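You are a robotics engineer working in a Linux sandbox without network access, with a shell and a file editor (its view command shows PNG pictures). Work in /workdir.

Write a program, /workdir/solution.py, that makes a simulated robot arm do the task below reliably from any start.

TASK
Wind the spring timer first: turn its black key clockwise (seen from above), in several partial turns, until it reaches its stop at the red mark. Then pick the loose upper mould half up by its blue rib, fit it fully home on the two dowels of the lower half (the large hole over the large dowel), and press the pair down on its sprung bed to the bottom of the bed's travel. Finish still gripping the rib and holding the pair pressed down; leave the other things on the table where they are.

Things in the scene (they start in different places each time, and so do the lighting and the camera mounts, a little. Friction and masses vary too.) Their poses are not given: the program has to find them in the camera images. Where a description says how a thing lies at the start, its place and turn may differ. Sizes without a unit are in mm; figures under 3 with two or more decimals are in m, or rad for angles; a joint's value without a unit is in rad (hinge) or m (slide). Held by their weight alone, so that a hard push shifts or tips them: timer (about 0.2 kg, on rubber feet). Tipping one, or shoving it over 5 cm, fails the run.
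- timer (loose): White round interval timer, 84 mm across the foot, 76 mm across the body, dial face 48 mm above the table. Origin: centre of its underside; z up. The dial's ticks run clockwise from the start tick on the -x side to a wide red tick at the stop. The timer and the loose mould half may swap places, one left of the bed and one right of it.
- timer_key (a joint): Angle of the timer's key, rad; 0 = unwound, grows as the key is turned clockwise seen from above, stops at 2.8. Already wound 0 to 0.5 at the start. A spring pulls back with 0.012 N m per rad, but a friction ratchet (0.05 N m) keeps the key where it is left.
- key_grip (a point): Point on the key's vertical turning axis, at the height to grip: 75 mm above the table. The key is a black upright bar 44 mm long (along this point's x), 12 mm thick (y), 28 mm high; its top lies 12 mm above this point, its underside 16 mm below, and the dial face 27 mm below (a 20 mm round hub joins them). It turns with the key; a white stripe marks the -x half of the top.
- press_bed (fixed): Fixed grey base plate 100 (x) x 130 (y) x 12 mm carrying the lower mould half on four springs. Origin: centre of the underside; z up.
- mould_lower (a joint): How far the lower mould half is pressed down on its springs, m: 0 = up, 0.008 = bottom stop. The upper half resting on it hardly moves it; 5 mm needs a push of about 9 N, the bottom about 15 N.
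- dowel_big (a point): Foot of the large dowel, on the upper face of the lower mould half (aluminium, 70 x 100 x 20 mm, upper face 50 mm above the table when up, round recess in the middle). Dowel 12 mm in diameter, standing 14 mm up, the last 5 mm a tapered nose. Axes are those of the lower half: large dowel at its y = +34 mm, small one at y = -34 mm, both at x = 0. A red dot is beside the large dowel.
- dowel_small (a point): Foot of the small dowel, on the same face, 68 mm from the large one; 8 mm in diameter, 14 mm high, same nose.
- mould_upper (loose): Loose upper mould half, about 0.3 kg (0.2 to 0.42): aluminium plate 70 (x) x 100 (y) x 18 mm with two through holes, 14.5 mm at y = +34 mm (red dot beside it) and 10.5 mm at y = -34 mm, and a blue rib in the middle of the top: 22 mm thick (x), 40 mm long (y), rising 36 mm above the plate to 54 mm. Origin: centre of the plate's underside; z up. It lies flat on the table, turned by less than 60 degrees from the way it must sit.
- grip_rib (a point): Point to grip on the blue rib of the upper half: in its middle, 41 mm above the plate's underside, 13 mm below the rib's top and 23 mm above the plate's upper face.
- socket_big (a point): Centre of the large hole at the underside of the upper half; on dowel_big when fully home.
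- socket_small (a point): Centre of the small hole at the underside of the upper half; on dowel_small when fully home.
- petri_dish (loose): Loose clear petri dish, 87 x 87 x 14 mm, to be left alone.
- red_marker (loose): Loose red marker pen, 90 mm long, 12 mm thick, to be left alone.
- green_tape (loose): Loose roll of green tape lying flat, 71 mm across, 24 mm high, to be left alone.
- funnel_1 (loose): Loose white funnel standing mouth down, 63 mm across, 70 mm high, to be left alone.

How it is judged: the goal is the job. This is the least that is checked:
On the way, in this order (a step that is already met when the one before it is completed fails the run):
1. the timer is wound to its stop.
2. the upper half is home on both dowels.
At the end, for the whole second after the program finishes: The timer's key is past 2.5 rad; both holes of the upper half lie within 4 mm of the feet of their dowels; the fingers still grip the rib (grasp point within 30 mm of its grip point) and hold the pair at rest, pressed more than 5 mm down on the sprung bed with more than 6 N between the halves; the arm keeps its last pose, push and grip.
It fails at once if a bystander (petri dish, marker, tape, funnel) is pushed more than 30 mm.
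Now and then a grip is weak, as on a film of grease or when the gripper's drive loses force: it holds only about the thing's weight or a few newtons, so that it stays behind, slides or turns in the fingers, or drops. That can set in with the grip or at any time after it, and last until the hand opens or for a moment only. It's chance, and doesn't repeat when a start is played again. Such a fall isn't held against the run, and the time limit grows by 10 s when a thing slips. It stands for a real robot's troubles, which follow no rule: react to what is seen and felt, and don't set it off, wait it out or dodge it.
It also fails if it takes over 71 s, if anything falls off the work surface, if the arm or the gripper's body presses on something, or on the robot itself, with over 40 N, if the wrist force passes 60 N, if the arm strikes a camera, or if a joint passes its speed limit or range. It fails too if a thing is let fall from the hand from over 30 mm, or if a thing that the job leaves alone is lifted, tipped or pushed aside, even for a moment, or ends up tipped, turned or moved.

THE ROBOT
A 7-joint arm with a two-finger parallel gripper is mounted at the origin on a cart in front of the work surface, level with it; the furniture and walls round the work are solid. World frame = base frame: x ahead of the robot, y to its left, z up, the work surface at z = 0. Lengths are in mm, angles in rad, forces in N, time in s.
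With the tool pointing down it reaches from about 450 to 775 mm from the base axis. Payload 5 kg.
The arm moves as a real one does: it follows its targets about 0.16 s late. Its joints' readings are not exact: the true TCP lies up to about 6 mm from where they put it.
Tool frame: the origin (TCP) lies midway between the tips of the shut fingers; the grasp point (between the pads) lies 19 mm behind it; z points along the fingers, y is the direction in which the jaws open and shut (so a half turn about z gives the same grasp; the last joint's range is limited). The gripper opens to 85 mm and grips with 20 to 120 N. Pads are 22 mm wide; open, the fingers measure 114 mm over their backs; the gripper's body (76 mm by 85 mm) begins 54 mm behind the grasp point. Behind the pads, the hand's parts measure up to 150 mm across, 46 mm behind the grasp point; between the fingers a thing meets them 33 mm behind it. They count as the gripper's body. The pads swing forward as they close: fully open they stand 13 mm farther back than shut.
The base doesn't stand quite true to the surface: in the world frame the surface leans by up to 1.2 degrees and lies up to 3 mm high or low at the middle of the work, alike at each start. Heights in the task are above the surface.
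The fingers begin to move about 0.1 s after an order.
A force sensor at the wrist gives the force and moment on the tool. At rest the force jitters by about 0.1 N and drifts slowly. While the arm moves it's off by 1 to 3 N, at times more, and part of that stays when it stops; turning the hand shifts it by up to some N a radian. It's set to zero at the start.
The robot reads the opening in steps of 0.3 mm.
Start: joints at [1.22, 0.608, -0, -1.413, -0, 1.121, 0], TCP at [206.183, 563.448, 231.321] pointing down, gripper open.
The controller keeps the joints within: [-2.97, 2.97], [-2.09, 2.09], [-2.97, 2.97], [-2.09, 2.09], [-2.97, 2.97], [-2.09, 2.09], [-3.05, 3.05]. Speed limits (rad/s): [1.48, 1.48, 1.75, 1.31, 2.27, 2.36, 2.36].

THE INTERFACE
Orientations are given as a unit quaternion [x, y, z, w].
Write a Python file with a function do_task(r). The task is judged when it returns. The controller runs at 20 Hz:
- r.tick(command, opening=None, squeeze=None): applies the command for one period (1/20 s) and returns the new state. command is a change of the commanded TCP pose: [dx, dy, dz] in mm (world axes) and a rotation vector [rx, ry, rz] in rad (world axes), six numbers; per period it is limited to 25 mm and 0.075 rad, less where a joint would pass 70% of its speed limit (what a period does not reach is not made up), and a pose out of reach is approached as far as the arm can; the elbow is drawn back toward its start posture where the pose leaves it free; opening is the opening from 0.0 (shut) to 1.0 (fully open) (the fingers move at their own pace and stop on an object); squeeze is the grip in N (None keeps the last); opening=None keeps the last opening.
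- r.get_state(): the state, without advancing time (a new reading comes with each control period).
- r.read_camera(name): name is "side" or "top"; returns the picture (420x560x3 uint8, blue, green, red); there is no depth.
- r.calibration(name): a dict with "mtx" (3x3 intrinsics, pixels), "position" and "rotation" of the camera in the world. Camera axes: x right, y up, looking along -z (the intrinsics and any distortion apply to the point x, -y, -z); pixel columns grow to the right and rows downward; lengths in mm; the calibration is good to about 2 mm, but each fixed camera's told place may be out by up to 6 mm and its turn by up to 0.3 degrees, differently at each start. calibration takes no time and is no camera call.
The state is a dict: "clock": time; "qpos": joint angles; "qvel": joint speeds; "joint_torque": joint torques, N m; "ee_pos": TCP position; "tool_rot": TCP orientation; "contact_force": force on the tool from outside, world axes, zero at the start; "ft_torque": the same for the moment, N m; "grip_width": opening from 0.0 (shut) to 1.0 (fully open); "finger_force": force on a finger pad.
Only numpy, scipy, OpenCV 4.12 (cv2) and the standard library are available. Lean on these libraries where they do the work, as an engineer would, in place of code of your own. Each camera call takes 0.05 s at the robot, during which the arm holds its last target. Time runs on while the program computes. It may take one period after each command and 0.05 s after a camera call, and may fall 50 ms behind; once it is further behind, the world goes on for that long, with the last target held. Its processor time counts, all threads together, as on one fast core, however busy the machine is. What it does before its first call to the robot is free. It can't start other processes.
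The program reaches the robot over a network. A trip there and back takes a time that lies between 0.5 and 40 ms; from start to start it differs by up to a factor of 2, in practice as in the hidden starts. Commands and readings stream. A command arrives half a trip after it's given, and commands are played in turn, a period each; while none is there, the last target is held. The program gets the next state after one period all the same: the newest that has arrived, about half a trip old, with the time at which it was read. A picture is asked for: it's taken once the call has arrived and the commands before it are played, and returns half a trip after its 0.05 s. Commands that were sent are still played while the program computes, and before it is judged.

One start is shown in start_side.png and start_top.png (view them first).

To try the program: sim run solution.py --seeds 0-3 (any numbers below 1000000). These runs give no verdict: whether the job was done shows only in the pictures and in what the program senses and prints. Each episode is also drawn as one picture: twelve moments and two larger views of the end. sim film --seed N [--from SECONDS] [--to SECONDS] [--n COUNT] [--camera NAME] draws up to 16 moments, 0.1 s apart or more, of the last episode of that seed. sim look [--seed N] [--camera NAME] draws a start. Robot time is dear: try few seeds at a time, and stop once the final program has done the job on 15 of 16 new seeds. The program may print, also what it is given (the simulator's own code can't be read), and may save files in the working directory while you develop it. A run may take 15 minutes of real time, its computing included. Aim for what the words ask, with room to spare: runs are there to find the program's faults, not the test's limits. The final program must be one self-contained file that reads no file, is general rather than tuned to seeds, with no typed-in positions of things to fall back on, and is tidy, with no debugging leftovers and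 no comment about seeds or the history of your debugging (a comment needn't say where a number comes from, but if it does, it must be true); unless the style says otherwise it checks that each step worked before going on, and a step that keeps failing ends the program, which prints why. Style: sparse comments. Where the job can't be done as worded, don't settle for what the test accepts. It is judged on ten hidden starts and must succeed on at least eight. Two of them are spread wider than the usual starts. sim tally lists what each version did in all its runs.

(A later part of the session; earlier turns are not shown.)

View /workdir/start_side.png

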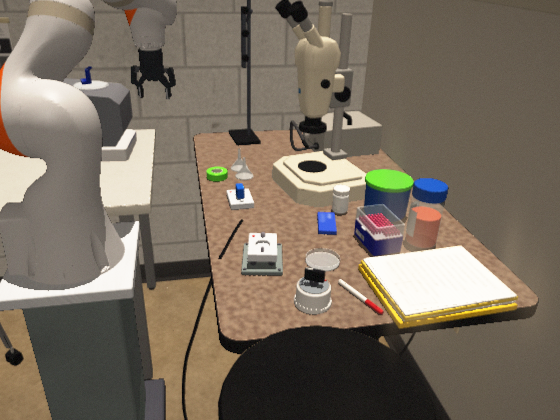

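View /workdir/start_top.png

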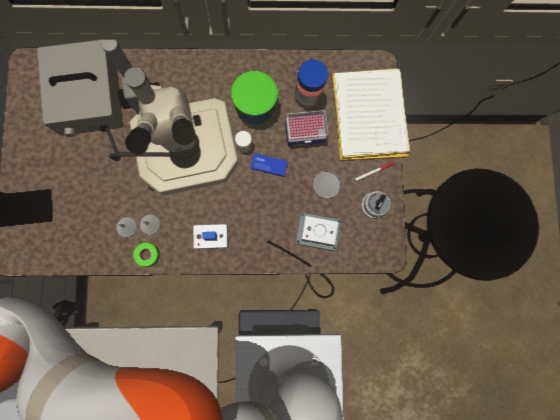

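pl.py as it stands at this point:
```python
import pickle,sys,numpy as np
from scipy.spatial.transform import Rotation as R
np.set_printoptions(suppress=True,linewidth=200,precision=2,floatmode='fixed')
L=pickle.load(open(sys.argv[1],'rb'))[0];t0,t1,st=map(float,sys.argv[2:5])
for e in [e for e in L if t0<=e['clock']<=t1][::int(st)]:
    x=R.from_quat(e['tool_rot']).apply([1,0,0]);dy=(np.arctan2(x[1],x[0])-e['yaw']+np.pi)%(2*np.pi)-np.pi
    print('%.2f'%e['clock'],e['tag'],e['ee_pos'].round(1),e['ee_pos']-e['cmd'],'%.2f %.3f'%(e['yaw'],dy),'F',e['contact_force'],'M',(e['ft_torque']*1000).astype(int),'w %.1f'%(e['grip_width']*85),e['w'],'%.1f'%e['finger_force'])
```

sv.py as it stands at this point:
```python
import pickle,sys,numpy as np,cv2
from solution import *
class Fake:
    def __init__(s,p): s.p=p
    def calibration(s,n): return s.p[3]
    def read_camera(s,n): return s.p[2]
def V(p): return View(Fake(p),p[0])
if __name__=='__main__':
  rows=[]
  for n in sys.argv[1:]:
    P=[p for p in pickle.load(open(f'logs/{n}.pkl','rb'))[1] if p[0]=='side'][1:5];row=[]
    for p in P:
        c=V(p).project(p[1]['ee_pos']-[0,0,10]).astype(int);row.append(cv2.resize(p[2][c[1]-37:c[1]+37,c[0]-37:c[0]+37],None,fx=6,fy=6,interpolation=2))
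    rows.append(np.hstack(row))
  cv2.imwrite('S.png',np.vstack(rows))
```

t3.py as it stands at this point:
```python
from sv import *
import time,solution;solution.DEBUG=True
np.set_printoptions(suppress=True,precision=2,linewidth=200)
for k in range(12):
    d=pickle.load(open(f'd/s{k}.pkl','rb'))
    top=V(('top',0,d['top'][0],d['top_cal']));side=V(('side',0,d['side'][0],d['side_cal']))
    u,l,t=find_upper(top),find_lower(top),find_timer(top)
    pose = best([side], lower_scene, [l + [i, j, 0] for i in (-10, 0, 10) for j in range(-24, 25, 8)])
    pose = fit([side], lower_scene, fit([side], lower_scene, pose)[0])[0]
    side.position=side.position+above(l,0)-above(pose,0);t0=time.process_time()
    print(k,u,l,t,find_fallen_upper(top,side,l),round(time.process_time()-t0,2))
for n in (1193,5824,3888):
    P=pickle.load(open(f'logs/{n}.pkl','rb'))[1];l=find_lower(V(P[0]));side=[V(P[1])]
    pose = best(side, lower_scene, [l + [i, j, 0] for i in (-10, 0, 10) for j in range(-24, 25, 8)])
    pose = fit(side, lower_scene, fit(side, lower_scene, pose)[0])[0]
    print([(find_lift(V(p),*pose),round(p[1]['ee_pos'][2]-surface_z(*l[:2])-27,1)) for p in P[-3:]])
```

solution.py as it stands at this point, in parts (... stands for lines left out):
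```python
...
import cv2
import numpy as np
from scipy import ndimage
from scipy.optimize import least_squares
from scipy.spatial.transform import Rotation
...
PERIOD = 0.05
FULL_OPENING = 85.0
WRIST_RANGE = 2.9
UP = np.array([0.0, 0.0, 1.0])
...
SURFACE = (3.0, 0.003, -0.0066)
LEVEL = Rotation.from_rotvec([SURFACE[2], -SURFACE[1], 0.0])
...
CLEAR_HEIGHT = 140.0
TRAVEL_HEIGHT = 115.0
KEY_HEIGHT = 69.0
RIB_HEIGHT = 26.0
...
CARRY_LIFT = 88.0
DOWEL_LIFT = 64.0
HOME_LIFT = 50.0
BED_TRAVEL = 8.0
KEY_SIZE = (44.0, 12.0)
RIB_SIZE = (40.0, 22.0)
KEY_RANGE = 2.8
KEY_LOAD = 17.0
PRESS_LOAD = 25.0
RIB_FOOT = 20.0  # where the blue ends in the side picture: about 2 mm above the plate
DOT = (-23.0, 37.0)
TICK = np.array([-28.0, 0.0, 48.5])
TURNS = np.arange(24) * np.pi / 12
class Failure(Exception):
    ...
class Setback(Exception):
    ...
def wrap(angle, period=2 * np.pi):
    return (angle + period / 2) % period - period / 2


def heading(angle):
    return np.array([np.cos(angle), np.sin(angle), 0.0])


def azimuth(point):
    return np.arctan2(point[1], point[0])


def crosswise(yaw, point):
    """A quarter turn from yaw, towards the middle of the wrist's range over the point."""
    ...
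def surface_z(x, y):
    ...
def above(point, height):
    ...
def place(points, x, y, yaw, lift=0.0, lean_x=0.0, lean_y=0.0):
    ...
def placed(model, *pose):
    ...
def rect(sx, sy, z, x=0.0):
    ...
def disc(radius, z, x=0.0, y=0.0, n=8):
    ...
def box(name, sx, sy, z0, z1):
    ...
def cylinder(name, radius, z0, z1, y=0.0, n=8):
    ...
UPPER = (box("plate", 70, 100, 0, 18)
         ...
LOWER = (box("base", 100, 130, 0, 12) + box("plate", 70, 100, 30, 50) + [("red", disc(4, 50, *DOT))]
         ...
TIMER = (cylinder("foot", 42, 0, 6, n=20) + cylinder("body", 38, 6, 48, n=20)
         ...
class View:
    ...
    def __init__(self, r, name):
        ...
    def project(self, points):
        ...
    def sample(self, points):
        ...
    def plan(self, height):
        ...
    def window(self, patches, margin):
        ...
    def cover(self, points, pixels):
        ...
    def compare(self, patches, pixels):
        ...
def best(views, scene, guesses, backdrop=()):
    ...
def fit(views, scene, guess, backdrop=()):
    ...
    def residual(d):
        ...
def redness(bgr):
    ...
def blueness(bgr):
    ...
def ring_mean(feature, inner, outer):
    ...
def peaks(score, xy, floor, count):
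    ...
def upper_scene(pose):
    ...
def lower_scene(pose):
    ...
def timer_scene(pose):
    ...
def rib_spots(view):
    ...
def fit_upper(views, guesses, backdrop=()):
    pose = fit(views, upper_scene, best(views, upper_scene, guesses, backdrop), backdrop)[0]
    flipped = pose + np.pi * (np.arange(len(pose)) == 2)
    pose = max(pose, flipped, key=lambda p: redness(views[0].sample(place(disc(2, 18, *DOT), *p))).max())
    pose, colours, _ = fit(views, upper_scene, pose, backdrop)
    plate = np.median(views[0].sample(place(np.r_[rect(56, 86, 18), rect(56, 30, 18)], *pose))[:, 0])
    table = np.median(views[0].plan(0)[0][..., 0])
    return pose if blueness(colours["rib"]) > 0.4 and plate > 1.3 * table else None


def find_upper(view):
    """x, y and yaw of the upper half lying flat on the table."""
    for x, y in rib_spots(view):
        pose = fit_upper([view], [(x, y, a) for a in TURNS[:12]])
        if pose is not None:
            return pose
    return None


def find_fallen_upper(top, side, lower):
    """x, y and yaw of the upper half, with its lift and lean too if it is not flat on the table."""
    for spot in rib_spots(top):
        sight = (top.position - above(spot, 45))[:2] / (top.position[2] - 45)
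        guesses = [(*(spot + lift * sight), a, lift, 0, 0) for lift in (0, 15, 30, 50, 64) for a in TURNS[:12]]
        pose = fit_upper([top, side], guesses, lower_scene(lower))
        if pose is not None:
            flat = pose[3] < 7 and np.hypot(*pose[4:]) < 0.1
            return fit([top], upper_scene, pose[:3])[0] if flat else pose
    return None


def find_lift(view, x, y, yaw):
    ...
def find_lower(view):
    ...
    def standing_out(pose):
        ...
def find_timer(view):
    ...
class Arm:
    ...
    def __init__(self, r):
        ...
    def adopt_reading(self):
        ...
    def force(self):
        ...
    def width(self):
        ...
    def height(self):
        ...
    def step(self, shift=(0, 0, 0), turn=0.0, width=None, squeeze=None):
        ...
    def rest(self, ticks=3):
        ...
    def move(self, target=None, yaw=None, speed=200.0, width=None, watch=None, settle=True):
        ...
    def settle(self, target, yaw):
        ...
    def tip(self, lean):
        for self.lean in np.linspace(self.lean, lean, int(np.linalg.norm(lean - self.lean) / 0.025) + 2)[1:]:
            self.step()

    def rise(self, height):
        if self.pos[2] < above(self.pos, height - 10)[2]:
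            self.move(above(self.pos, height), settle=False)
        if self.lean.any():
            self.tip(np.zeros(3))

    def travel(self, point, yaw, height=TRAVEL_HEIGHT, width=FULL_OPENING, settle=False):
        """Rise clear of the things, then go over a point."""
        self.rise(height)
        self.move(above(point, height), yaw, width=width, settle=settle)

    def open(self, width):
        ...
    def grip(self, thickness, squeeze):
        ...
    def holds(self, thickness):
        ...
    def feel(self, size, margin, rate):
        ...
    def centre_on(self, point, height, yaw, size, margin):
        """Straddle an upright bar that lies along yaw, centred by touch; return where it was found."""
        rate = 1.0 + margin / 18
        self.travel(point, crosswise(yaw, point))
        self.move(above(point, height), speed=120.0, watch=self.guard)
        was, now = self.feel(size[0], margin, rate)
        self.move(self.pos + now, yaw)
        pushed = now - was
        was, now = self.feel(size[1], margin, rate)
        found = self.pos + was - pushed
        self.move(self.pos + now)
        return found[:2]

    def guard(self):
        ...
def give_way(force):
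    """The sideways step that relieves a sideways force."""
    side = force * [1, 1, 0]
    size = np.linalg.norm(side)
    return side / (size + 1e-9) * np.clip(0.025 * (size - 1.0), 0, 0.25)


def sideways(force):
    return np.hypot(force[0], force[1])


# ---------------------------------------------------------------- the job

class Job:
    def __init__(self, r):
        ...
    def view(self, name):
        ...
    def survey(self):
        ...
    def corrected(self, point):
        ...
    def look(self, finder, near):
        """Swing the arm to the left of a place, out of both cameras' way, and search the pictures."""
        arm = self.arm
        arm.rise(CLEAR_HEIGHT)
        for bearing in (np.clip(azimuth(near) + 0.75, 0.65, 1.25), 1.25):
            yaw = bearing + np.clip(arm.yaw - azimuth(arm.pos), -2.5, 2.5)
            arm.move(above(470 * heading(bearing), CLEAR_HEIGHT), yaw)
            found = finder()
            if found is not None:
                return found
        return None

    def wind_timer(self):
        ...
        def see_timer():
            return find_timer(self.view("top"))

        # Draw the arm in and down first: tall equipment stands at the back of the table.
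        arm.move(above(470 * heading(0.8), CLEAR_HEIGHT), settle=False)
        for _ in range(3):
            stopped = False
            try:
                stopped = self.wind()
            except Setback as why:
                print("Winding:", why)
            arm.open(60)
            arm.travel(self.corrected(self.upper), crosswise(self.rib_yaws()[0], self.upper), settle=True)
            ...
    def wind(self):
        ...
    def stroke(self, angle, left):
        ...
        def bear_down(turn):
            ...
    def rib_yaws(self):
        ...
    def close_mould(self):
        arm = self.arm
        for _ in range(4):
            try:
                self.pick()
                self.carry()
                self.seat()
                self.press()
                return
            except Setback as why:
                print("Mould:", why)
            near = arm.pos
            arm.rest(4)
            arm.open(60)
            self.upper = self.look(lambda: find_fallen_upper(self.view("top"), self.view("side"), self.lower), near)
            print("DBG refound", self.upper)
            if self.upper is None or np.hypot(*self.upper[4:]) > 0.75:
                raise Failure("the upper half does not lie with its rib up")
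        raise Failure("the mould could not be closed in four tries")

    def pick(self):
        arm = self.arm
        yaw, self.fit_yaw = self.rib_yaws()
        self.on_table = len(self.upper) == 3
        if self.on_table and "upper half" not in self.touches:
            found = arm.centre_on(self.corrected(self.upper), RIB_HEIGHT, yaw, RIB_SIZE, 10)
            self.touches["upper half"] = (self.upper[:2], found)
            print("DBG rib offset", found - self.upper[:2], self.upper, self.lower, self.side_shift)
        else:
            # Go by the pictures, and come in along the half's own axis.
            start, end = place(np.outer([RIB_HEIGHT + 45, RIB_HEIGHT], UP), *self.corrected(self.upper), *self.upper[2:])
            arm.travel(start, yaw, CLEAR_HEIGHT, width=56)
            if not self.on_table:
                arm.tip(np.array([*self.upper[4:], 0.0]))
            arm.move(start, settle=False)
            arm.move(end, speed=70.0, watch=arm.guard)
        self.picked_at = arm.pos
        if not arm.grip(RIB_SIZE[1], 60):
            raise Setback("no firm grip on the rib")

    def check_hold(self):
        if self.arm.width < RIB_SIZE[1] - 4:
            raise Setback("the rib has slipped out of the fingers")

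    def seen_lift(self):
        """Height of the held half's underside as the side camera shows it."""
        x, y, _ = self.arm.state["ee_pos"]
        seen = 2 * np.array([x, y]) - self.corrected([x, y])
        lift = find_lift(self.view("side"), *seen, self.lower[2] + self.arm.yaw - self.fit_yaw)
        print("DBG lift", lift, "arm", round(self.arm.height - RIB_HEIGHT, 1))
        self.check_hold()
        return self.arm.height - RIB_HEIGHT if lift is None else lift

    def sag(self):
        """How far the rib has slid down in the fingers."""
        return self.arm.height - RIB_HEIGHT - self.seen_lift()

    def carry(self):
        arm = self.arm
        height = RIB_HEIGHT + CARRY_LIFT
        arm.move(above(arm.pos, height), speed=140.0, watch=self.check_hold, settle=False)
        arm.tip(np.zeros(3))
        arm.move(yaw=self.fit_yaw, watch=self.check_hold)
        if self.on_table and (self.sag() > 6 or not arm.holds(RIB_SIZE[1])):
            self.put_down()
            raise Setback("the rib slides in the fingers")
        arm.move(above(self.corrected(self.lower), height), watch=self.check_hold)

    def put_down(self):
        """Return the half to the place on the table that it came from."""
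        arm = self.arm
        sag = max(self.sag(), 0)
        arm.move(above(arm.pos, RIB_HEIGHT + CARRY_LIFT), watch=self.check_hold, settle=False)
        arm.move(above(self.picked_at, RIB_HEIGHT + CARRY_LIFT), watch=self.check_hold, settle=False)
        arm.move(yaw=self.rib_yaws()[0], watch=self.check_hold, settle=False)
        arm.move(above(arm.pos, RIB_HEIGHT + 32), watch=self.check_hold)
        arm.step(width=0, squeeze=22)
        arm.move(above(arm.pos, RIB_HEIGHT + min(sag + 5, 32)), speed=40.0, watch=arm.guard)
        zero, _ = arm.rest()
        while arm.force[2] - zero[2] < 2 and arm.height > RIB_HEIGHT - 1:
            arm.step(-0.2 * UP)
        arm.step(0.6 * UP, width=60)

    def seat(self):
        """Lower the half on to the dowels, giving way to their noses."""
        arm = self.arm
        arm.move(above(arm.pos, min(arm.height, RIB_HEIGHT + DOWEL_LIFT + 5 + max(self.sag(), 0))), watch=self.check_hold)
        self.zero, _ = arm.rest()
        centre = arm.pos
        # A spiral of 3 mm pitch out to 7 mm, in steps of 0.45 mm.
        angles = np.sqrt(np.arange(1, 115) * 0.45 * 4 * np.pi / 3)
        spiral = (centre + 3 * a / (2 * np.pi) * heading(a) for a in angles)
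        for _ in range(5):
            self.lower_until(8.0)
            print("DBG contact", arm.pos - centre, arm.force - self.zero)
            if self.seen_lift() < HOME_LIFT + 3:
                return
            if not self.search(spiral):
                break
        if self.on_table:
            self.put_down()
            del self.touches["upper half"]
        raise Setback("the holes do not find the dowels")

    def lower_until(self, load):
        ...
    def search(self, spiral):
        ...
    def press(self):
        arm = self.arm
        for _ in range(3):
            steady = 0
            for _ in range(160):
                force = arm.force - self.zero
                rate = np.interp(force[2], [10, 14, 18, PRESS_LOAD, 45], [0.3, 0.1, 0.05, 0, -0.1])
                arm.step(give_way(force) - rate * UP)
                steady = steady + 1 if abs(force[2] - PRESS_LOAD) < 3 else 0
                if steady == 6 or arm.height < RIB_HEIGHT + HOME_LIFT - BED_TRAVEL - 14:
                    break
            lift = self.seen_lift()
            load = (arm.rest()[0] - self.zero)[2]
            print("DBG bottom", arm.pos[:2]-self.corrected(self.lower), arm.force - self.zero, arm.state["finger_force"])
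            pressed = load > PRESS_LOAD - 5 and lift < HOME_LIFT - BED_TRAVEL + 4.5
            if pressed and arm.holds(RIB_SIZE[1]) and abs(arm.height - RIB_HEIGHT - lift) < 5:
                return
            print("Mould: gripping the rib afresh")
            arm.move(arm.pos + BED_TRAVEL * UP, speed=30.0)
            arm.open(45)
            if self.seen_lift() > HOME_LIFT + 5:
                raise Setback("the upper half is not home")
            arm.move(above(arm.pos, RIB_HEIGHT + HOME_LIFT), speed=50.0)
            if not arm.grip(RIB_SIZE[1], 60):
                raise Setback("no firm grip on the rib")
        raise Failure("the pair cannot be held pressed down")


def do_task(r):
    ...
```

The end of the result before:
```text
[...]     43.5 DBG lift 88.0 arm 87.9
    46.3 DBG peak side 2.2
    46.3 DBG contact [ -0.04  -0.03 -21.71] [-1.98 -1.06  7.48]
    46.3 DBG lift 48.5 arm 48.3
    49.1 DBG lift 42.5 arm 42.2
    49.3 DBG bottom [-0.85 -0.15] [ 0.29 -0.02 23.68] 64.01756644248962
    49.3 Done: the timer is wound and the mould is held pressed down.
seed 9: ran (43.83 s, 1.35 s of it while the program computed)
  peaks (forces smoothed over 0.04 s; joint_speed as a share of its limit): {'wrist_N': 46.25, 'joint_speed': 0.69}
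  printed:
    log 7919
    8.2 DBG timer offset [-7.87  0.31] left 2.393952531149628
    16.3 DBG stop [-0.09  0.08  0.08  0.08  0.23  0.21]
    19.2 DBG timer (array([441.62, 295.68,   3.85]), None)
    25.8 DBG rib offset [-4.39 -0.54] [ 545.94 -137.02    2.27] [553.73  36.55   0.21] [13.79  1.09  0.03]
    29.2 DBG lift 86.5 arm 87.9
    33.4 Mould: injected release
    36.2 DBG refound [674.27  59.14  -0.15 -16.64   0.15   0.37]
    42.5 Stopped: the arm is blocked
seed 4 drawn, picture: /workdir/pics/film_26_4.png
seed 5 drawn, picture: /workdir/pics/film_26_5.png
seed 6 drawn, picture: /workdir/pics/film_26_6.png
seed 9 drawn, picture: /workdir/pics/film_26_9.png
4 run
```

```bash
cd /workdir; python3 - <<'E'
import pickle,cv2,numpy as np
rows=[]
for n in (7921,7919):
    P=pickle.load(open(f'logs/{n}.pkl','rb'))[1]
    i=[k for k,p in enumerate(P) if p[0]=='top'][-1]
    rows.append(np.hstack([cv2.resize(P[i][2][130:300,170:400],None,fx=4,fy=4,interpolation=2),cv2.resize(P[i+1][2][150:320,150:380],None,fx=4,fy=4,interpolation=2)]))
cv2.imwrite('T.png',np.vstack(rows))
E
python3 pl.py logs/7847.pkl 38 44.2 3 | cut -c1-140
```

View /workdir/T.png

```text
38.02 search [520.50  67.40  90.90] [1.75 0.30 0.11] -1.31 -0.000 F [ 1.27 -0.29  2.04] M [  74 -277  -38] w 21.0 None 59.4
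38.25 move [518.70  67.00  90.80] [ 0.71  0.22 -1.50] -1.31 -0.000 F [ 1.26 -0.26  2.36] M [ 133 -282  -24] w 21.0 None 59.4
38.40 move [518.00  66.80  92.90] [  0.01   0.03 -13.89] -1.31 -0.000 F [ 0.60 -0.78 -4.80] M [-34  -5 -30] w 21.0 None 58.8
38.55 move [517.90  66.70 104.00] [ -0.08  -0.01 -12.42] -1.31 -0.000 F [-0.47 -1.72 -2.99] M [-36  -9 -17] w 21.0 None 58.8
38.70 move [517.90  65.40 113.60] [ 1.86 18.73 -2.95] -1.31 0.000 F [ 0.67  0.80 -2.42] M [113 -28 -25] w 21.0 None 58.8
38.85 move [516.10  48.00 116.00] [ 7.50 47.10 -0.78] -1.31 0.001 F [-0.86  2.32 -4.22] M [203 -43 -29] w 21.0 None 58.8
39.00 move [510.10   8.30 116.60] [13.80 54.58 -0.44] -1.31 0.001 F [ 1.12  0.19 -3.14] M [ -1 -55 -35] w 21.0 None 58.8
39.15 move [498.80 -37.70 116.90] [19.22 53.40 -0.37] -1.31 0.000 F [ 0.08 -1.87 -0.82] M [-25 -49 -15] w 21.0 None 58.8
39.30 move [483.10 -82.80 117.20] [24.04 50.45 -0.36] -1.31 -0.000 F [ 0.48 -0.51 -1.59] M [-51 -42  -6] w 21.0 None 58.8
39.45 move [ 463.20 -125.50  117.40] [26.64 44.38 -0.34] -1.31 -0.000 F [-0.95 -3.98 -2.23] M [-39 -48  -7] w 21.0 None 58.8
39.60 move [ 441.90 -161.70  117.60] [15.87 22.93 -0.21] -1.31 -0.001 F [ 1.05 -0.82 -2.31] M [-183   77  -10] w 21.0 None 58.8
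39.75 move [ 429.50 -179.90  117.70] [ 3.42  4.76 -0.10] -1.39 0.067 F [-1.78 -1.90 -3.11] M [-143   70  -10] w 21.0 None 58.8
39.90 move [ 426.60 -183.90  117.80] [ 0.48  0.79 -0.08] -1.56 0.174 F [ 0.01 -0.69 -2.48] M [-50   3 -20] w 21.0 None 58.7
40.05 move [ 426.00 -184.50  117.70] [-0.05  0.16 -0.12] -1.74 0.210 F [-0.45 -0.60 -2.81] M [-29 -16 -10] w 21.0 None 58.8
40.20 move [ 426.00 -184.60  117.70] [-0.12  0.08 -0.13] -1.92 0.217 F [ 0.65 -0.33 -2.70] M [-31   6 -18] w 21.0 None 58.8
40.35 move [ 425.90 -184.60  117.70] [-0.14  0.06 -0.13] -2.07 0.182 F [-0.49 -0.56 -3.52] M [-30 -10 -29] w 21.0 None 58.8
40.50 move [ 426.00 -184.60  117.70] [-0.11  0.06  1.75] -2.11 0.074 F [ 0.67 -0.31 -2.38] M [ -9  -6 -13] w 21.0 None 58.8
40.65 move [ 426.10 -184.70  115.20] [ 0.03  0.01 16.02] -2.11 0.015 F [ 0.58  0.47 -1.95] M [-21  -6 -26] w 21.0 None 58.8
40.80 move [ 426.30 -184.70  100.70] [ 0.21 -0.07 27.69] -2.11 0.003 F [ 0.47 -0.75 -0.88] M [-31 -39 -25] w 21.0 None 58.8
40.95 move [ 426.10 -184.70   78.40] [ 0.06 -0.01 16.56] -2.11 0.001 F [ 0.90 -0.56 -3.46] M [-40   1 -15] w 21.0 None 58.8
41.10 settle [ 425.90 -184.60   65.40] [-0.16  0.04  3.58] -2.11 0.000 F [-0.77 -0.03 -3.77] M [-32  -5 -18] w 21.0 None 58.8
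41.25 settle [ 425.90 -184.60   62.40] [-0.13  0.04  0.53] -2.11 -0.000 F [ 0.28 -0.59 -3.29] M [-26  -6 -21] w 21.0 None 58.8
41.40 move [ 426.00 -184.60   61.90] [-0.09  0.03  0.41] -2.11 -0.000 F [ 0.23 -0.40 -3.00] M [-36 -14 -13] w 21.0 None 58.8
41.55 move [ 426.00 -184.60   61.30] [-0.06  0.02  3.28] -2.11 -0.000 F [ 0.25 -0.99 -2.47] M [-18 -21 -18] w 21.0 None 58.8
41.70 move [ 426.00 -184.70   58.30] [-0.04  0.01  6.06] -2.11 -0.000 F [-0.09 -0.82 -2.67] M [-37 -16 -24] w 21.0 None 58.8
41.85 move [ 426.00 -184.70   53.10] [-0.06  0.01  6.70] -2.11 -0.000 F [-0.09 -0.14 -2.86] M [-27   3 -15] w 21.0 None 58.8
42.00 move [ 426.00 -184.70   47.40] [-0.07  0.01  6.81] -2.11 -0.000 F [ 0.09 -0.92 -2.68] M [-20  -5 -36] w 21.0 None 58.8
42.15 move [ 426.00 -184.60   41.70] [-0.06  0.02  5.69] -2.11 0.000 F [-0.33 -0.66 -2.32] M [-29   0 -26] w 21.0 None 58.8
42.30 settle [ 426.00 -184.60   37.10] [-0.10  0.04  2.23] -2.11 -0.000 F [-0.18 -0.36 -3.74] M [-40   0 -28] w 21.0 None 58.8
42.45 settle [ 426.00 -184.60   35.20] [-0.10  0.04  0.36] -2.11 -0.000 F [ 0.01 -0.68 -3.38] M [-41   0 -19] w 21.0 None 58.8
42.60 rest [ 426.00 -184.60   34.90] [-0.08  0.04  0.01] -2.11 -0.000 F [-0.12 -0.47 -2.99] M [-26  -7 -23] w 21.0 None 58.8
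42.75 put_down [ 426.00 -184.60   34.80] [-0.08  0.03  0.34] -2.11 -0.000 F [ 0.02 -0.63 -2.83] M [-38   2 -22] w 21.0 None 58.8
42.90 put_down [ 426.00 -184.60   34.40] [-0.07  0.03  0.60] -2.11 -0.000 F [ 0.00 -0.47 -2.96] M [-53  -3 -27] w 21.0 None 58.8
43.05 put_down [ 426.00 -184.60   33.90] [-0.08  0.03  0.64] -2.11 -0.000 F [ 0.25 -0.32 -3.18] M [-37  -5 -18] w 21.0 None 58.8
43.20 put_down [ 426.00 -184.60   33.30] [-0.08  0.03  0.65] -2.11 -0.000 F [-0.06 -0.50 -3.06] M [-35   2 -22] w 21.0 None 58.8
43.35 put_down [ 426.00 -184.60   32.70] [-0.08  0.03  0.65] -2.11 -0.000 F [ 0.24 -0.45 -3.00] M [-32   0 -14] w 21.0 None 58.8
43.50 put_down [ 426.00 -184.60   32.10] [-0.08  0.03  0.65] -2.11 -0.000 F [ 0.15 -0.45 -2.98] M [-22   1 -32] w 21.0 None 58.8
43.65 put_down [ 426.00 -184.60   31.50] [-0.08  0.03  0.65] -2.11 -0.000 F [ 0.15 -0.73 -3.07] M [-18  -1 -30] w 21.0 None 58.8
43.80 put_down [ 426.00 -184.60   30.90] [-0.08  0.03  0.65] -2.11 -0.000 F [-0.02 -0.44 -2.96] M [-32   5 -14] w 21.0 None 58.8
43.95 put_down [ 426.00 -184.60   30.30] [-0.08  0.03  0.65] -2.11 -0.000 F [ 0.00 -0.53 -2.80] M [-46   1 -23] w 21.0 None 58.8
44.10 put_down [ 426.00 -184.60   29.80] [-0.05  0.04 -0.01] -2.11 -0.000 F [-3.52  1.43 17.95] M [260 861 -36] w 21.0 60.0 61.5
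```

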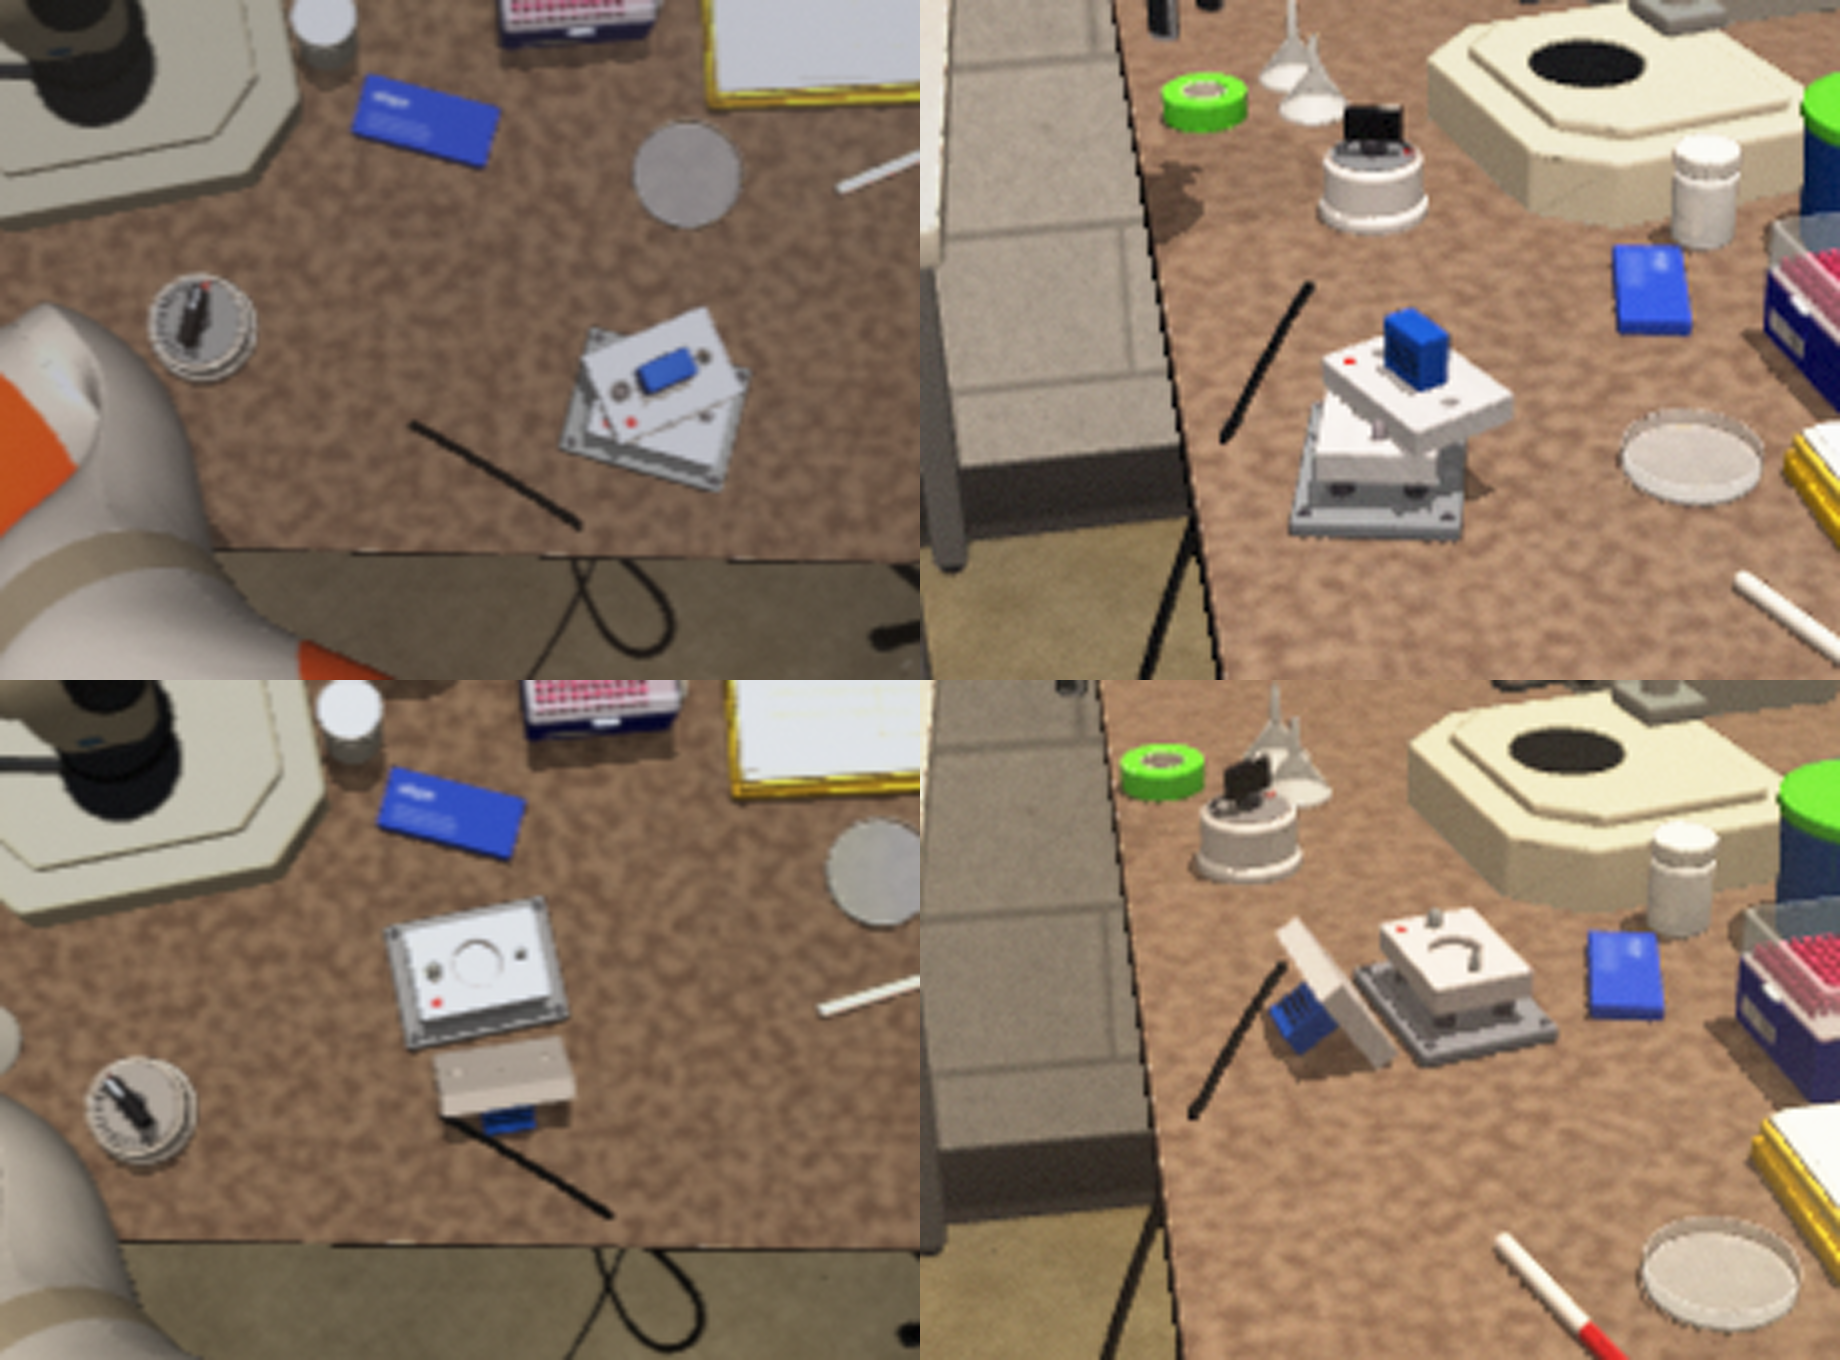

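```bash
cd /workdir; python3 - <<'E'
import re
s=open('solution.py').read()
def rep(a,b):
    global s
    assert a in s,a
    s=s.replace(a,b)
def cut(a,b,new):
    global s
    i=s.index(a);j=s.index(b,i) if b else len(s)
    s=s[:i]+new+s[j:]
s=re.sub(r'\n *print\("DBG.*','',s);s=re.sub(r'\n *peak=.*','',s)
cut("    pose, colours, _ = fit(views, upper_scene, pose, backdrop)","\n\n\ndef find_upper",'''    pose, colours, error = fit(views, upper_scene, pose, backdrop)
    plate, table = colours["plate"], np.median(views[0].plan(0)[0][..., 0])
    pale = plate.min() > 1.3 * table and abs(blueness(plate)) < 0.3
    return pose if pale and blueness(colours["rib"]) > 0.4 and error < 0.18 * plate.mean() else None''')
rep('''        if pose is not None:
            flat =''','''        if pose is not None and -7 < pose[3] < DOWEL_LIFT + 10 and np.hypot(*pose[4:]) < 0.75:
            flat =''')
rep("if self.upper is None or np.hypot(*self.upper[4:]) > 0.75:","if self.upper is None:")
rep('"the upper half does not lie with its rib up"','"cannot see the upper half lying with its rib up"')
rep("        arm.step(width=0, squeeze=22)\n","")
rep("        arm.rise(CLEAR_HEIGHT)\n","        arm.rise(CLEAR_HEIGHT if sideways(arm.pos[:2] - self.lower[:2]) < 130 else TRAVEL_HEIGHT)\n")
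rep("arm.travel(start, yaw, CLEAR_HEIGHT, width=56)","arm.travel(start, yaw, 56, TRAVEL_HEIGHT if self.on_table else CLEAR_HEIGHT)")
rep("def travel(self, point, yaw, height=TRAVEL_HEIGHT, width=FULL_OPENING, settle=False):","def travel(self, point, yaw, width, height=TRAVEL_HEIGHT, settle=False):")
rep("self.travel(point, crosswise(yaw, point))","self.travel(point, crosswise(yaw, point), min(size[0] + 2 * margin + 10, FULL_OPENING))")
rep("self.upper), settle=True)","self.upper), 60, settle=True)")
cut("    def seen_lift(","    def carry(",'''    def sag(self, unseen=0.0):
        """How far the rib has slid down in the fingers, as the side camera shows it."""
        arm = self.arm
        at = arm.state["ee_pos"][:2]
        lift = find_lift(self.view("side"), *(2 * at - self.corrected(at)), self.lower[2] + arm.yaw - self.fit_yaw)
        return unseen if lift is None else arm.height - RIB_HEIGHT - lift

    def seen_lift(self):
        return self.arm.height - RIB_HEIGHT - self.sag()

''')
rep("sag = max(self.sag(), 0)","sag = max(self.sag(unseen=27.0), 0)")
rep('''        arm.move(above(arm.pos, min(arm.height, RIB_HEIGHT + DOWEL_LIFT + 5 + max(self.sag(), 0))), watch=self.check_hold)
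''','''        clear = RIB_HEIGHT + DOWEL_LIFT + 5 + max(self.sag(), 0)
        arm.move(above(arm.pos, min(arm.height, clear)), watch=self.check_hold)
''')
rep('''            if wound:
                return
''','''            if wound:
                print(f"Timer wound: stop {'felt' if stopped else 'not felt'}, {to_wind:.2f} rad from the mark.")
                return
''')
rep('''RIB_HEIGHT - lift) < 5:
                return''','''RIB_HEIGHT - lift) < 5:
                print(f"Mould home and pressed {HOME_LIFT - lift:.1f} mm down with {load:.0f} N.")
                return''')
# keep the small helpers together
i=s.index("def sideways(");j=s.index("# ------",i);blk=s[i:j];s=s[:i]+s[j:]
rep("def azimuth(",blk.replace("force","vector")+"def azimuth(")
rep('''    side = force * [1, 1, 0]
    size = np.linalg.norm(side)
    return side / (size + 1e-9)''','''    size = sideways(force)
    return force * [1, 1, 0] / (size + 1e-9)''')
rep('''        for self.lean in np.linspace(self.lean, lean, int(np.linalg.norm(lean - self.lean) / 0.025) + 2)[1:]:
            self.step()''','''        count = int(np.linalg.norm(lean - self.lean) / 0.025) + 2
        for stage in np.linspace(self.lean, lean, count)[1:]:
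            self.lean = stage
            self.step()''')
open('solution.py','w').write(s)
E
cat > t4.py <<'E'
from sv import *
np.set_printoptions(suppress=True,precision=2,linewidth=200)
for n in (7921,7919,7847,3510):
    P=pickle.load(open(f'logs/{n}.pkl','rb'))[1];l=find_lower(V(P[0]));side=[V(P[1])]
    pose = best(side, lower_scene, [l + [i, j, 0] for i in (-10, 0, 10) for j in range(-24, 25, 8)])
    pose = fit(side, lower_scene, fit(side, lower_scene, pose)[0])[0]
    i=[k for k,p in enumerate(P) if p[0]=='top'][-1];sd=V(P[i+1]);sd.position=sd.position+above(l,0)-above(pose,0)
    print(n,find_fallen_upper(V(P[i]),sd,l))
E
export OMP_NUM_THREADS=1; python3 t4.py; python3 t3.py | cut -c1-60,130-; sed -n '/^class Arm/,$p' solution.py; awk 'length>120' solution.py
```

```text
7921 [ 471.08 -127.45    0.42   50.13    0.01   -0.  ]
7919 None
7847 [ 422.65 -184.35    5.74]
3510 [449.14 231.08   1.69]
0 [462.62 204.43   0.77] [554.24 -62.76   5.9 ] (array([ 47243   0.77] 0.21
1 [494.95 259.32   4.89] [524.2   37.79  -0.01] (array([ 4932   4.89] 0.21
2 [519.89 180.72   3.25] [505.51   6.88   0.01] (array([ 5306   3.25] 0.22
3 [447.95 231.78   1.71] [537.06  25.12  -0.05] (array([ 4098    1.71] 0.2
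4 [ 422.72 -187.41    5.75] [529.75  51.95   0.26] (array([57.4     5.75] 0.22
5 [376.28 239.13   0.02] [491.76   8.31   6.07] (array([ 4824   0.02] 0.21
6 [ 536.88 -276.14    2.39] [ 449.97 -130.77    6.04] (array-276.1     2.39] 0.21
7 [473.05 178.56   2.94] [538.5   28.17   0.1 ] (array([ 5177   2.94] 0.22
8 [ 401.77 -226.66    5.77] [527.86 -24.49   6.09] (array([4.65    5.77] 0.25
9 [ 545.94 -137.02    2.27] [553.73  36.55   0.21] (array([4.02    2.27] 0.25
10 [415.2  329.33   0.18] [525.74  18.83   5.81] (array([ 41.38   0.18] 0.24
11 [ 501.42 -242.13    5.38] [498.11 -63.44   6.03] (array([42.1     5.39] 0.26
[(np.float64(72.5), np.float64(72.9)), (np.float64(57.5), np
[(np.float64(87.0), np.float64(87.0)), (np.float64(46.5), np
[(np.float64(73.0), np.float64(72.9)), (np.float64(58.5), np
class Arm:
    """Keeps the commanded pose: a position, a yaw, and a lean away from the surface's normal."""

    def __init__(self, r):
        self.r = r
        self.state = r.get_state()
        self.lean = np.zeros(3)
        self.squeeze = 0.0
        self.adopt_reading()

    def adopt_reading(self):
        self.pos = np.array(self.state["ee_pos"], float)
        self.rot = Rotation.from_quat(self.state["tool_rot"])
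        q = self.state["qpos"]
        self.yaw = q[0] - q[6] + wrap(azimuth(self.rot.apply([1, 0, 0])) - q[0] + q[6])

    @property
    def force(self):
        return np.array(self.state["contact_force"])

    @property
    def width(self):
        return self.state["grip_width"] * FULL_OPENING

    @property
    def height(self):
        x, y, z = self.state["ee_pos"]
        return z - surface_z(x, y)

    def step(self, shift=(0, 0, 0), turn=0.0, width=None, squeeze=None):
        self.pos, self.yaw = self.pos + shift, self.yaw + turn
        rot = Rotation.from_rotvec(self.lean) * LEVEL * Rotation.from_euler("xz", [np.pi, self.yaw])
        command = [*shift, *(rot * self.rot.inv()).as_rotvec()]
        self.rot = rot
        self.state = self.r.tick(command, None if width is None else width / FULL_OPENING, squeeze)

    def rest(self, ticks=3):
        """Hold still; return the mean force and the mean moment about z."""
        readings = []
        for _ in range(ticks):
            self.step()
            readings.append([*self.force, self.state["ft_torque"][2]])
        mean = np.mean(readings, axis=0)
        return mean[:3], mean[3]

    def move(self, target=None, yaw=None, speed=200.0, width=None, watch=None, settle=True):
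        """Move on an arc about the base, so that long moves stay within reach."""
        target = self.pos if target is None else target
        yaw = self.yaw if yaw is None else yaw
        start = np.array([np.hypot(*self.pos[:2]), azimuth(self.pos), self.pos[2], self.yaw])
        span = np.array([np.hypot(*target[:2]), azimuth(target), target[2], yaw]) - start
        duration = max(np.hypot(span[0], span[2]) / speed, abs(span[1]) * start[0] / (1.7 * speed),
                       abs(span[3]) / 1.3, abs(span[3] - span[1]) / 1.3)
        count = int(duration / PERIOD) + 5
        pace = np.minimum(np.minimum(np.arange(count) + 1, count - np.arange(count)), 5)
        for share in np.cumsum(pace) / pace.sum():
            radius, bearing, z, turn = start + share * span
            self.step(radius * heading(bearing) + z * UP - self.pos, turn - self.yaw, width)
            if watch:
                watch()
        if settle:
            self.settle(target, yaw)

    def settle(self, target, yaw):
        for _ in range(3):
            for _ in range(14):
                self.step()
                missed = np.linalg.norm(self.state["ee_pos"] - target)
                twisted = (Rotation.from_quat(self.state["tool_rot"]) * self.rot.inv()).magnitude()
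                if missed < 0.3 and twisted < 0.01:
                    return
            if missed < 1.5 and twisted < 0.02:
                return
            if np.linalg.norm(self.force) > 12:
                raise Failure("the arm is blocked")
            # A limit swallowed part of the motion: start again from where the arm is.
            self.adopt_reading()
            self.move(target, yaw, speed=80.0, settle=False)
        raise Failure("the arm cannot reach its target")

    def tip(self, lean):
        count = int(np.linalg.norm(lean - self.lean) / 0.025) + 2
        for stage in np.linspace(self.lean, lean, count)[1:]:
            self.lean = stage
            self.step()

    def rise(self, height):
        if self.pos[2] < above(self.pos, height - 10)[2]:
            self.move(above(self.pos, height), settle=False)
        if self.lean.any():
            self.tip(np.zeros(3))

    def travel(self, point, yaw, width, height=TRAVEL_HEIGHT, settle=False):
        """Rise clear of the things, then go over a point."""
        self.rise(height)
        self.move(above(point, height), yaw, width=width, settle=settle)

    def open(self, width):
        for _ in range(20):
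            self.step(width=width, squeeze=20)
            if abs(self.width - width) < 1.5:
                return

    def grip(self, thickness, squeeze):
        for _ in range(20):
            self.step(width=0, squeeze=squeeze)
            if self.state["finger_force"] > squeeze / 2:
                break
        self.rest(2)
        self.squeeze = squeeze
        return self.holds(thickness)

    def holds(self, thickness):
        return abs(self.width - thickness) < 3 and self.state["finger_force"] > 0.75 * self.squeeze

    def feel(self, size, margin, rate):
        """Close until a finger touches; return where the thing's middle was, and is, from the TCP."""
        self.open(size + 2 * margin)
        zero, _ = self.rest()
        jaw = heading(self.yaw + np.pi / 2)
        # A nudge can fall between two force readings, but the arm's slight give still shows it.
        along = [self.state["ee_pos"] @ jaw] * 3
        for width in np.arange(size + 2 * margin, size - 4 - 4 * rate, -rate):
            self.step(width=width)
            along.append(self.state["ee_pos"] @ jaw)
            push = (self.force - zero) @ jaw
            if self.state["finger_force"] > 0.02 or abs(push) > 0.6 or abs(along[-1] - along[-4]) > 0.022:
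                break
        else:
            raise Setback("the fingers found nothing to touch")
        widths = [self.width]
        for _ in range(4):
            self.step(width=min(size + 2 * margin + 8, FULL_OPENING))
            along.append(self.state["ee_pos"] @ jaw)
            widths.append(self.width)
        side = np.sign(np.mean(along[-5:-2]) - along[-8]) * jaw / 2
        return side * max(widths[0] + 0.6 * rate - size, 0), side * max(min(widths) - size, 0)

    def centre_on(self, point, height, yaw, size, margin):
        """Straddle an upright bar that lies along yaw, centred by touch; return where it was found."""
        rate = 1.0 + margin / 18
        self.travel(point, crosswise(yaw, point), min(size[0] + 2 * margin + 10, FULL_OPENING))
        self.move(above(point, height), speed=120.0, watch=self.guard)
        was, now = self.feel(size[0], margin, rate)
        self.move(self.pos + now, yaw)
        pushed = now - was
        was, now = self.feel(size[1], margin, rate)
        found = self.pos + was - pushed
        self.move(self.pos + now)
        return found[:2]

    def guard(self):
        if self.force[2] > 12:
            self.step(self.state["ee_pos"] + 3 * UP - self.pos)
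            raise Setback("the fingers landed on something")


def give_way(force):
    """The sideways step that relieves a sideways force."""
    size = sideways(force)
    return force * [1, 1, 0] / (size + 1e-9) * np.clip(0.025 * (size - 1.0), 0, 0.25)


# ---------------------------------------------------------------- the job

class Job:
    def __init__(self, r):
        self.r = r
        self.arm = Arm(r)
        self.touches = {}
        self.side_shift = np.zeros(3)

    def view(self, name):
        view = View(self.r, name)
        if name == "side":
            view.position = view.position + self.side_shift
        return view

    def survey(self):
        for _ in range(3):
            top = self.view("top")
            found = {"timer": find_timer(top), "upper half": find_upper(top), "lower half": find_lower(top)}
            missing = [name for name, pose in found.items() if pose is None]
            if not missing:
                break
        else:
            raise Failure("cannot see the " + " or the ".join(missing))
        (self.key, to_wind), self.upper, self.lower = found.values()
        self.to_wind = KEY_RANGE - 0.25 if to_wind is None else to_wind
        # Shift the side camera so that both cameras agree on where the lower half is.
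        side = [self.view("side")]
        pose = best(side, lower_scene, [self.lower + [i, j, 0] for i in (-10, 0, 10) for j in range(-24, 25, 8)])
        pose = fit(side, lower_scene, fit(side, lower_scene, pose)[0])[0]
        self.side_shift = above(self.lower, 0) - above(pose, 0)

    def corrected(self, point):
        """The arm's coordinates of a point seen from above, from the places touched so far."""
        seen, felt = (np.array([complex(*pair[i]) for pair in self.touches.values()]) for i in (0, 1))
        at, error = complex(*point[:2]), felt - seen
        if len(seen):
            spread = seen - seen.mean()
            slope = np.vdot(spread, error) / (np.vdot(spread, spread) + 100.0 ** 2)
            at += error.mean() + slope * (at - seen.mean())
        return np.array([at.real, at.imag])

    def look(self, finder, near):
        """Swing the arm to the left of a place, out of both cameras' way, and search the pictures."""
        arm = self.arm
        arm.rise(CLEAR_HEIGHT if sideways(arm.pos[:2] - self.lower[:2]) < 130 else TRAVEL_HEIGHT)
        for bearing in (np.clip(azimuth(near) + 0.75, 0.65, 1.25), 1.25):
            yaw = bearing + np.clip(arm.yaw - azimuth(arm.pos), -2.5, 2.5)
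            arm.move(above(470 * heading(bearing), CLEAR_HEIGHT), yaw)
            found = finder()
            if found is not None:
                return found
        return None

    def wind_timer(self):
        arm = self.arm

        def see_timer():
            return find_timer(self.view("top"))

        # Draw the arm in and down first: tall equipment stands at the back of the table.
        arm.move(above(470 * heading(0.8), CLEAR_HEIGHT), settle=False)
        for _ in range(3):
            stopped = False
            try:
                stopped = self.wind()
            except Setback as why:
                print("Winding:", why)
            arm.open(60)
            arm.travel(self.corrected(self.upper), crosswise(self.rib_yaws()[0], self.upper), 60, settle=True)
            found = see_timer() or self.look(see_timer, self.key)
            if found is None:
                raise Failure("cannot see the timer any more")
            key, to_wind = found
            if to_wind is None:
                # The key hides the tick, so go by how far the key has turned.
                to_wind = wrap(self.to_wind + key[2] - self.key[2] - 1) + 1
                wound = stopped and to_wind < 0.3
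            else:
                wound = to_wind < (0.2 if stopped else 0.08)
            if wound:
                print(f"Timer wound: stop {'felt' if stopped else 'not felt'}, {to_wind:.2f} rad from the mark.")
                return
            self.key, self.to_wind = key, max(to_wind, 0.1)
            print("Winding: the key is short of the red mark")
        raise Failure("the timer's key does not reach the red mark")

    def wind(self):
        """Wind in partial turns, letting go after each; True if the stop is felt."""
        arm = self.arm
        left = self.to_wind
        bearing = azimuth(self.key)
        yaw = bearing + 1.3 + wrap(self.key[2] - bearing - 1.3, np.pi)
        found = arm.centre_on(self.corrected(self.key), KEY_HEIGHT, yaw, KEY_SIZE, 10 if self.touches else 18)
        self.touches.setdefault("timer", (self.key[:2], found))
        for _ in range(7):
            angle = left + 0.5 if left < 1.05 else left / np.ceil(left / 1.05)
            if arm.yaw - angle < bearing - WRIST_RANGE:
                arm.open(70)
                arm.move(yaw=arm.yaw + np.pi)
            start = arm.yaw
            try:
                if self.stroke(angle, left):
                    return True
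            except Setback as why:
                print("Winding:", why)
            left -= start - arm.yaw
            if left < -0.45:
                break
            arm.open(28)
            arm.move(above(arm.pos, KEY_HEIGHT))
        return False

    def stroke(self, angle, left):
        """One partial turn, bearing down so that the timer's feet hold; True if the stop is felt."""
        arm = self.arm
        zero, no_torque = arm.rest()
        if not arm.grip(KEY_SIZE[1], 55):
            raise Setback("no firm grip on the key")
        top = arm.pos[2]

        def bear_down(turn):
            force = arm.force - zero
            arm.step(give_way(force) + UP * np.clip(0.003 * (force[2] - KEY_LOAD), -0.06, 0.1), turn)
            if top - arm.pos[2] > 1.5 or not arm.holds(KEY_SIZE[1]):
                raise Setback("the fingers slip on the key")

        while arm.force[2] - zero[2] < 0.6 * KEY_LOAD:
            bear_down(0.0)
        turned, torques = 0.0, []
        while turned < angle:
            turn = min(0.012 * (len(torques) + 1), np.clip(0.2 * (left - turned - 0.05), 0.018, 0.05),
                       0.01 + 0.3 * (angle - turned))
            bear_down(-turn)
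            turned += turn
            torques.append(arm.state["ft_torque"][2] - no_torque)
            running = np.median(torques[6:]) if len(torques) > 12 else 0.11
            if left - turned < 0.4 and len(torques) > 1 and min(torques[-2:]) > running + 0.04:
                arm.step(turn=2 * turn, width=28)
                return True
        for _ in range(3):
            bear_down(0.0)
        return False

    def rib_yaws(self):
        """The tool's yaws for picking and for fitting that strain the wrist least."""
        turn = wrap(self.lower[2] - self.upper[2])
        first = wrap(self.upper[2] + np.pi / 2, np.pi)
        options = [(first + k * np.pi, first + k * np.pi + turn) for k in (-1, 0, 1)]
        return min(options, key=lambda o: max(abs(o[0] - azimuth(self.upper)), abs(o[1] - azimuth(self.lower))))

    def close_mould(self):
        arm = self.arm
        for _ in range(4):
            try:
                self.pick()
                self.carry()
                self.seat()
                self.press()
                return
            except Setback as why:
                print("Mould:", why)
            near = arm.pos
            arm.rest(4)
            arm.open(60)
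            self.upper = self.look(lambda: find_fallen_upper(self.view("top"), self.view("side"), self.lower), near)
            if self.upper is None:
                raise Failure("cannot see the upper half lying with its rib up")
        raise Failure("the mould could not be closed in four tries")

    def pick(self):
        arm = self.arm
        yaw, self.fit_yaw = self.rib_yaws()
        self.on_table = len(self.upper) == 3
        if self.on_table and "upper half" not in self.touches:
            found = arm.centre_on(self.corrected(self.upper), RIB_HEIGHT, yaw, RIB_SIZE, 10)
            self.touches["upper half"] = (self.upper[:2], found)
        else:
            # Go by the pictures, and come in along the half's own axis.
            start, end = place(np.outer([RIB_HEIGHT + 45, RIB_HEIGHT], UP), *self.corrected(self.upper), *self.upper[2:])
            arm.travel(start, yaw, 56, TRAVEL_HEIGHT if self.on_table else CLEAR_HEIGHT)
            if not self.on_table:
                arm.tip(np.array([*self.upper[4:], 0.0]))
            arm.move(start, settle=False)
            arm.move(end, speed=70.0, watch=arm.guard)
        self.picked_at = arm.pos
        if not arm.grip(RIB_SIZE[1], 60):
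            raise Setback("no firm grip on the rib")

    def check_hold(self):
        if self.arm.width < RIB_SIZE[1] - 4:
            raise Setback("the rib has slipped out of the fingers")

    def sag(self, unseen=0.0):
        """How far the rib has slid down in the fingers, as the side camera shows it."""
        arm = self.arm
        at = arm.state["ee_pos"][:2]
        lift = find_lift(self.view("side"), *(2 * at - self.corrected(at)), self.lower[2] + arm.yaw - self.fit_yaw)
        return unseen if lift is None else arm.height - RIB_HEIGHT - lift

    def seen_lift(self):
        return self.arm.height - RIB_HEIGHT - self.sag()

    def carry(self):
        arm = self.arm
        height = RIB_HEIGHT + CARRY_LIFT
        arm.move(above(arm.pos, height), speed=140.0, watch=self.check_hold, settle=False)
        arm.tip(np.zeros(3))
        arm.move(yaw=self.fit_yaw, watch=self.check_hold)
        if self.on_table and (self.sag() > 6 or not arm.holds(RIB_SIZE[1])):
            self.put_down()
            raise Setback("the rib slides in the fingers")
        arm.move(above(self.corrected(self.lower), height), watch=self.check_hold)

    def put_down(self):
        """Return the half to the place on the table that it came from."""
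        arm = self.arm
        sag = max(self.sag(unseen=27.0), 0)
        arm.move(above(arm.pos, RIB_HEIGHT + CARRY_LIFT), watch=self.check_hold, settle=False)
        arm.move(above(self.picked_at, RIB_HEIGHT + CARRY_LIFT), watch=self.check_hold, settle=False)
        arm.move(yaw=self.rib_yaws()[0], watch=self.check_hold, settle=False)
        arm.move(above(arm.pos, RIB_HEIGHT + 32), watch=self.check_hold)
        arm.move(above(arm.pos, RIB_HEIGHT + min(sag + 5, 32)), speed=40.0, watch=arm.guard)
        zero, _ = arm.rest()
        while arm.force[2] - zero[2] < 2 and arm.height > RIB_HEIGHT - 1:
            arm.step(-0.2 * UP)
        arm.step(0.6 * UP, width=60)

    def seat(self):
        """Lower the half on to the dowels, giving way to their noses."""
        arm = self.arm
        clear = RIB_HEIGHT + DOWEL_LIFT + 5 + max(self.sag(), 0)
        arm.move(above(arm.pos, min(arm.height, clear)), watch=self.check_hold)
        self.zero, _ = arm.rest()
        centre = arm.pos
        # A spiral of 3 mm pitch out to 7 mm, in steps of 0.45 mm.
        angles = np.sqrt(np.arange(1, 115) * 0.45 * 4 * np.pi / 3)
        spiral = (centre + 3 * a / (2 * np.pi) * heading(a) for a in angles)
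        for _ in range(5):
            self.lower_until(8.0)
            if self.seen_lift() < HOME_LIFT + 3:
                return
            if not self.search(spiral):
                break
        if self.on_table:
            self.put_down()
            del self.touches["upper half"]
        raise Setback("the holes do not find the dowels")

    def lower_until(self, load):
        arm = self.arm
        for _ in range(140):
            force = arm.force - self.zero
            if force[2] > load - 0.7 and sideways(force) < 3 or arm.height < RIB_HEIGHT + HOME_LIFT - 18:
                return
            arm.step(give_way(force) - UP * np.interp(force[2], [1, load, 2 * load], [0.6, 0.06, -0.2]))
            self.check_hold()

    def search(self, spiral):
        """Slide over the dowels' tops under a light load; True when they catch in the holes."""
        arm = self.arm
        for point in spiral:
            while sideways(point - arm.pos) > 0.01:
                force = arm.force - self.zero
                way = (point - arm.pos) * [1, 1, 0]
                arm.step(way * min(1, 0.5 / sideways(way)) + UP * np.clip(0.04 * (force[2] - 5), -0.2, 0.2))
                self.check_hold()
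                if sideways(force) > 7 or force[2] < 2:
                    return True
        return False

    def press(self):
        arm = self.arm
        for _ in range(3):
            steady = 0
            for _ in range(160):
                force = arm.force - self.zero
                rate = np.interp(force[2], [10, 14, 18, PRESS_LOAD, 45], [0.3, 0.1, 0.05, 0, -0.1])
                arm.step(give_way(force) - rate * UP)
                steady = steady + 1 if abs(force[2] - PRESS_LOAD) < 3 else 0
                if steady == 6 or arm.height < RIB_HEIGHT + HOME_LIFT - BED_TRAVEL - 14:
                    break
            lift = self.seen_lift()
            load = (arm.rest()[0] - self.zero)[2]
            pressed = load > PRESS_LOAD - 5 and lift < HOME_LIFT - BED_TRAVEL + 4.5
            if pressed and arm.holds(RIB_SIZE[1]) and abs(arm.height - RIB_HEIGHT - lift) < 5:
                print(f"Mould home and pressed {HOME_LIFT - lift:.1f} mm down with {load:.0f} N.")
                return
            print("Mould: gripping the rib afresh")
            arm.move(arm.pos + BED_TRAVEL * UP, speed=30.0)
            arm.open(45)
            if self.seen_lift() > HOME_LIFT + 5:
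                raise Setback("the upper half is not home")
            arm.move(above(arm.pos, RIB_HEIGHT + HOME_LIFT), speed=50.0)
            if not arm.grip(RIB_SIZE[1], 60):
                raise Setback("no firm grip on the rib")
        raise Failure("the pair cannot be held pressed down")


def do_task(r):
    job = Job(r)
    try:
        job.survey()
        job.wind_timer()
        job.close_mould()
    except Failure as why:
        print("Stopped:", why)
    else:
        print("Done: the timer is wound and the mould is held pressed down.")
            start, end = place(np.outer([RIB_HEIGHT + 45, RIB_HEIGHT], UP), *self.corrected(self.upper), *self.upper[2:])
```

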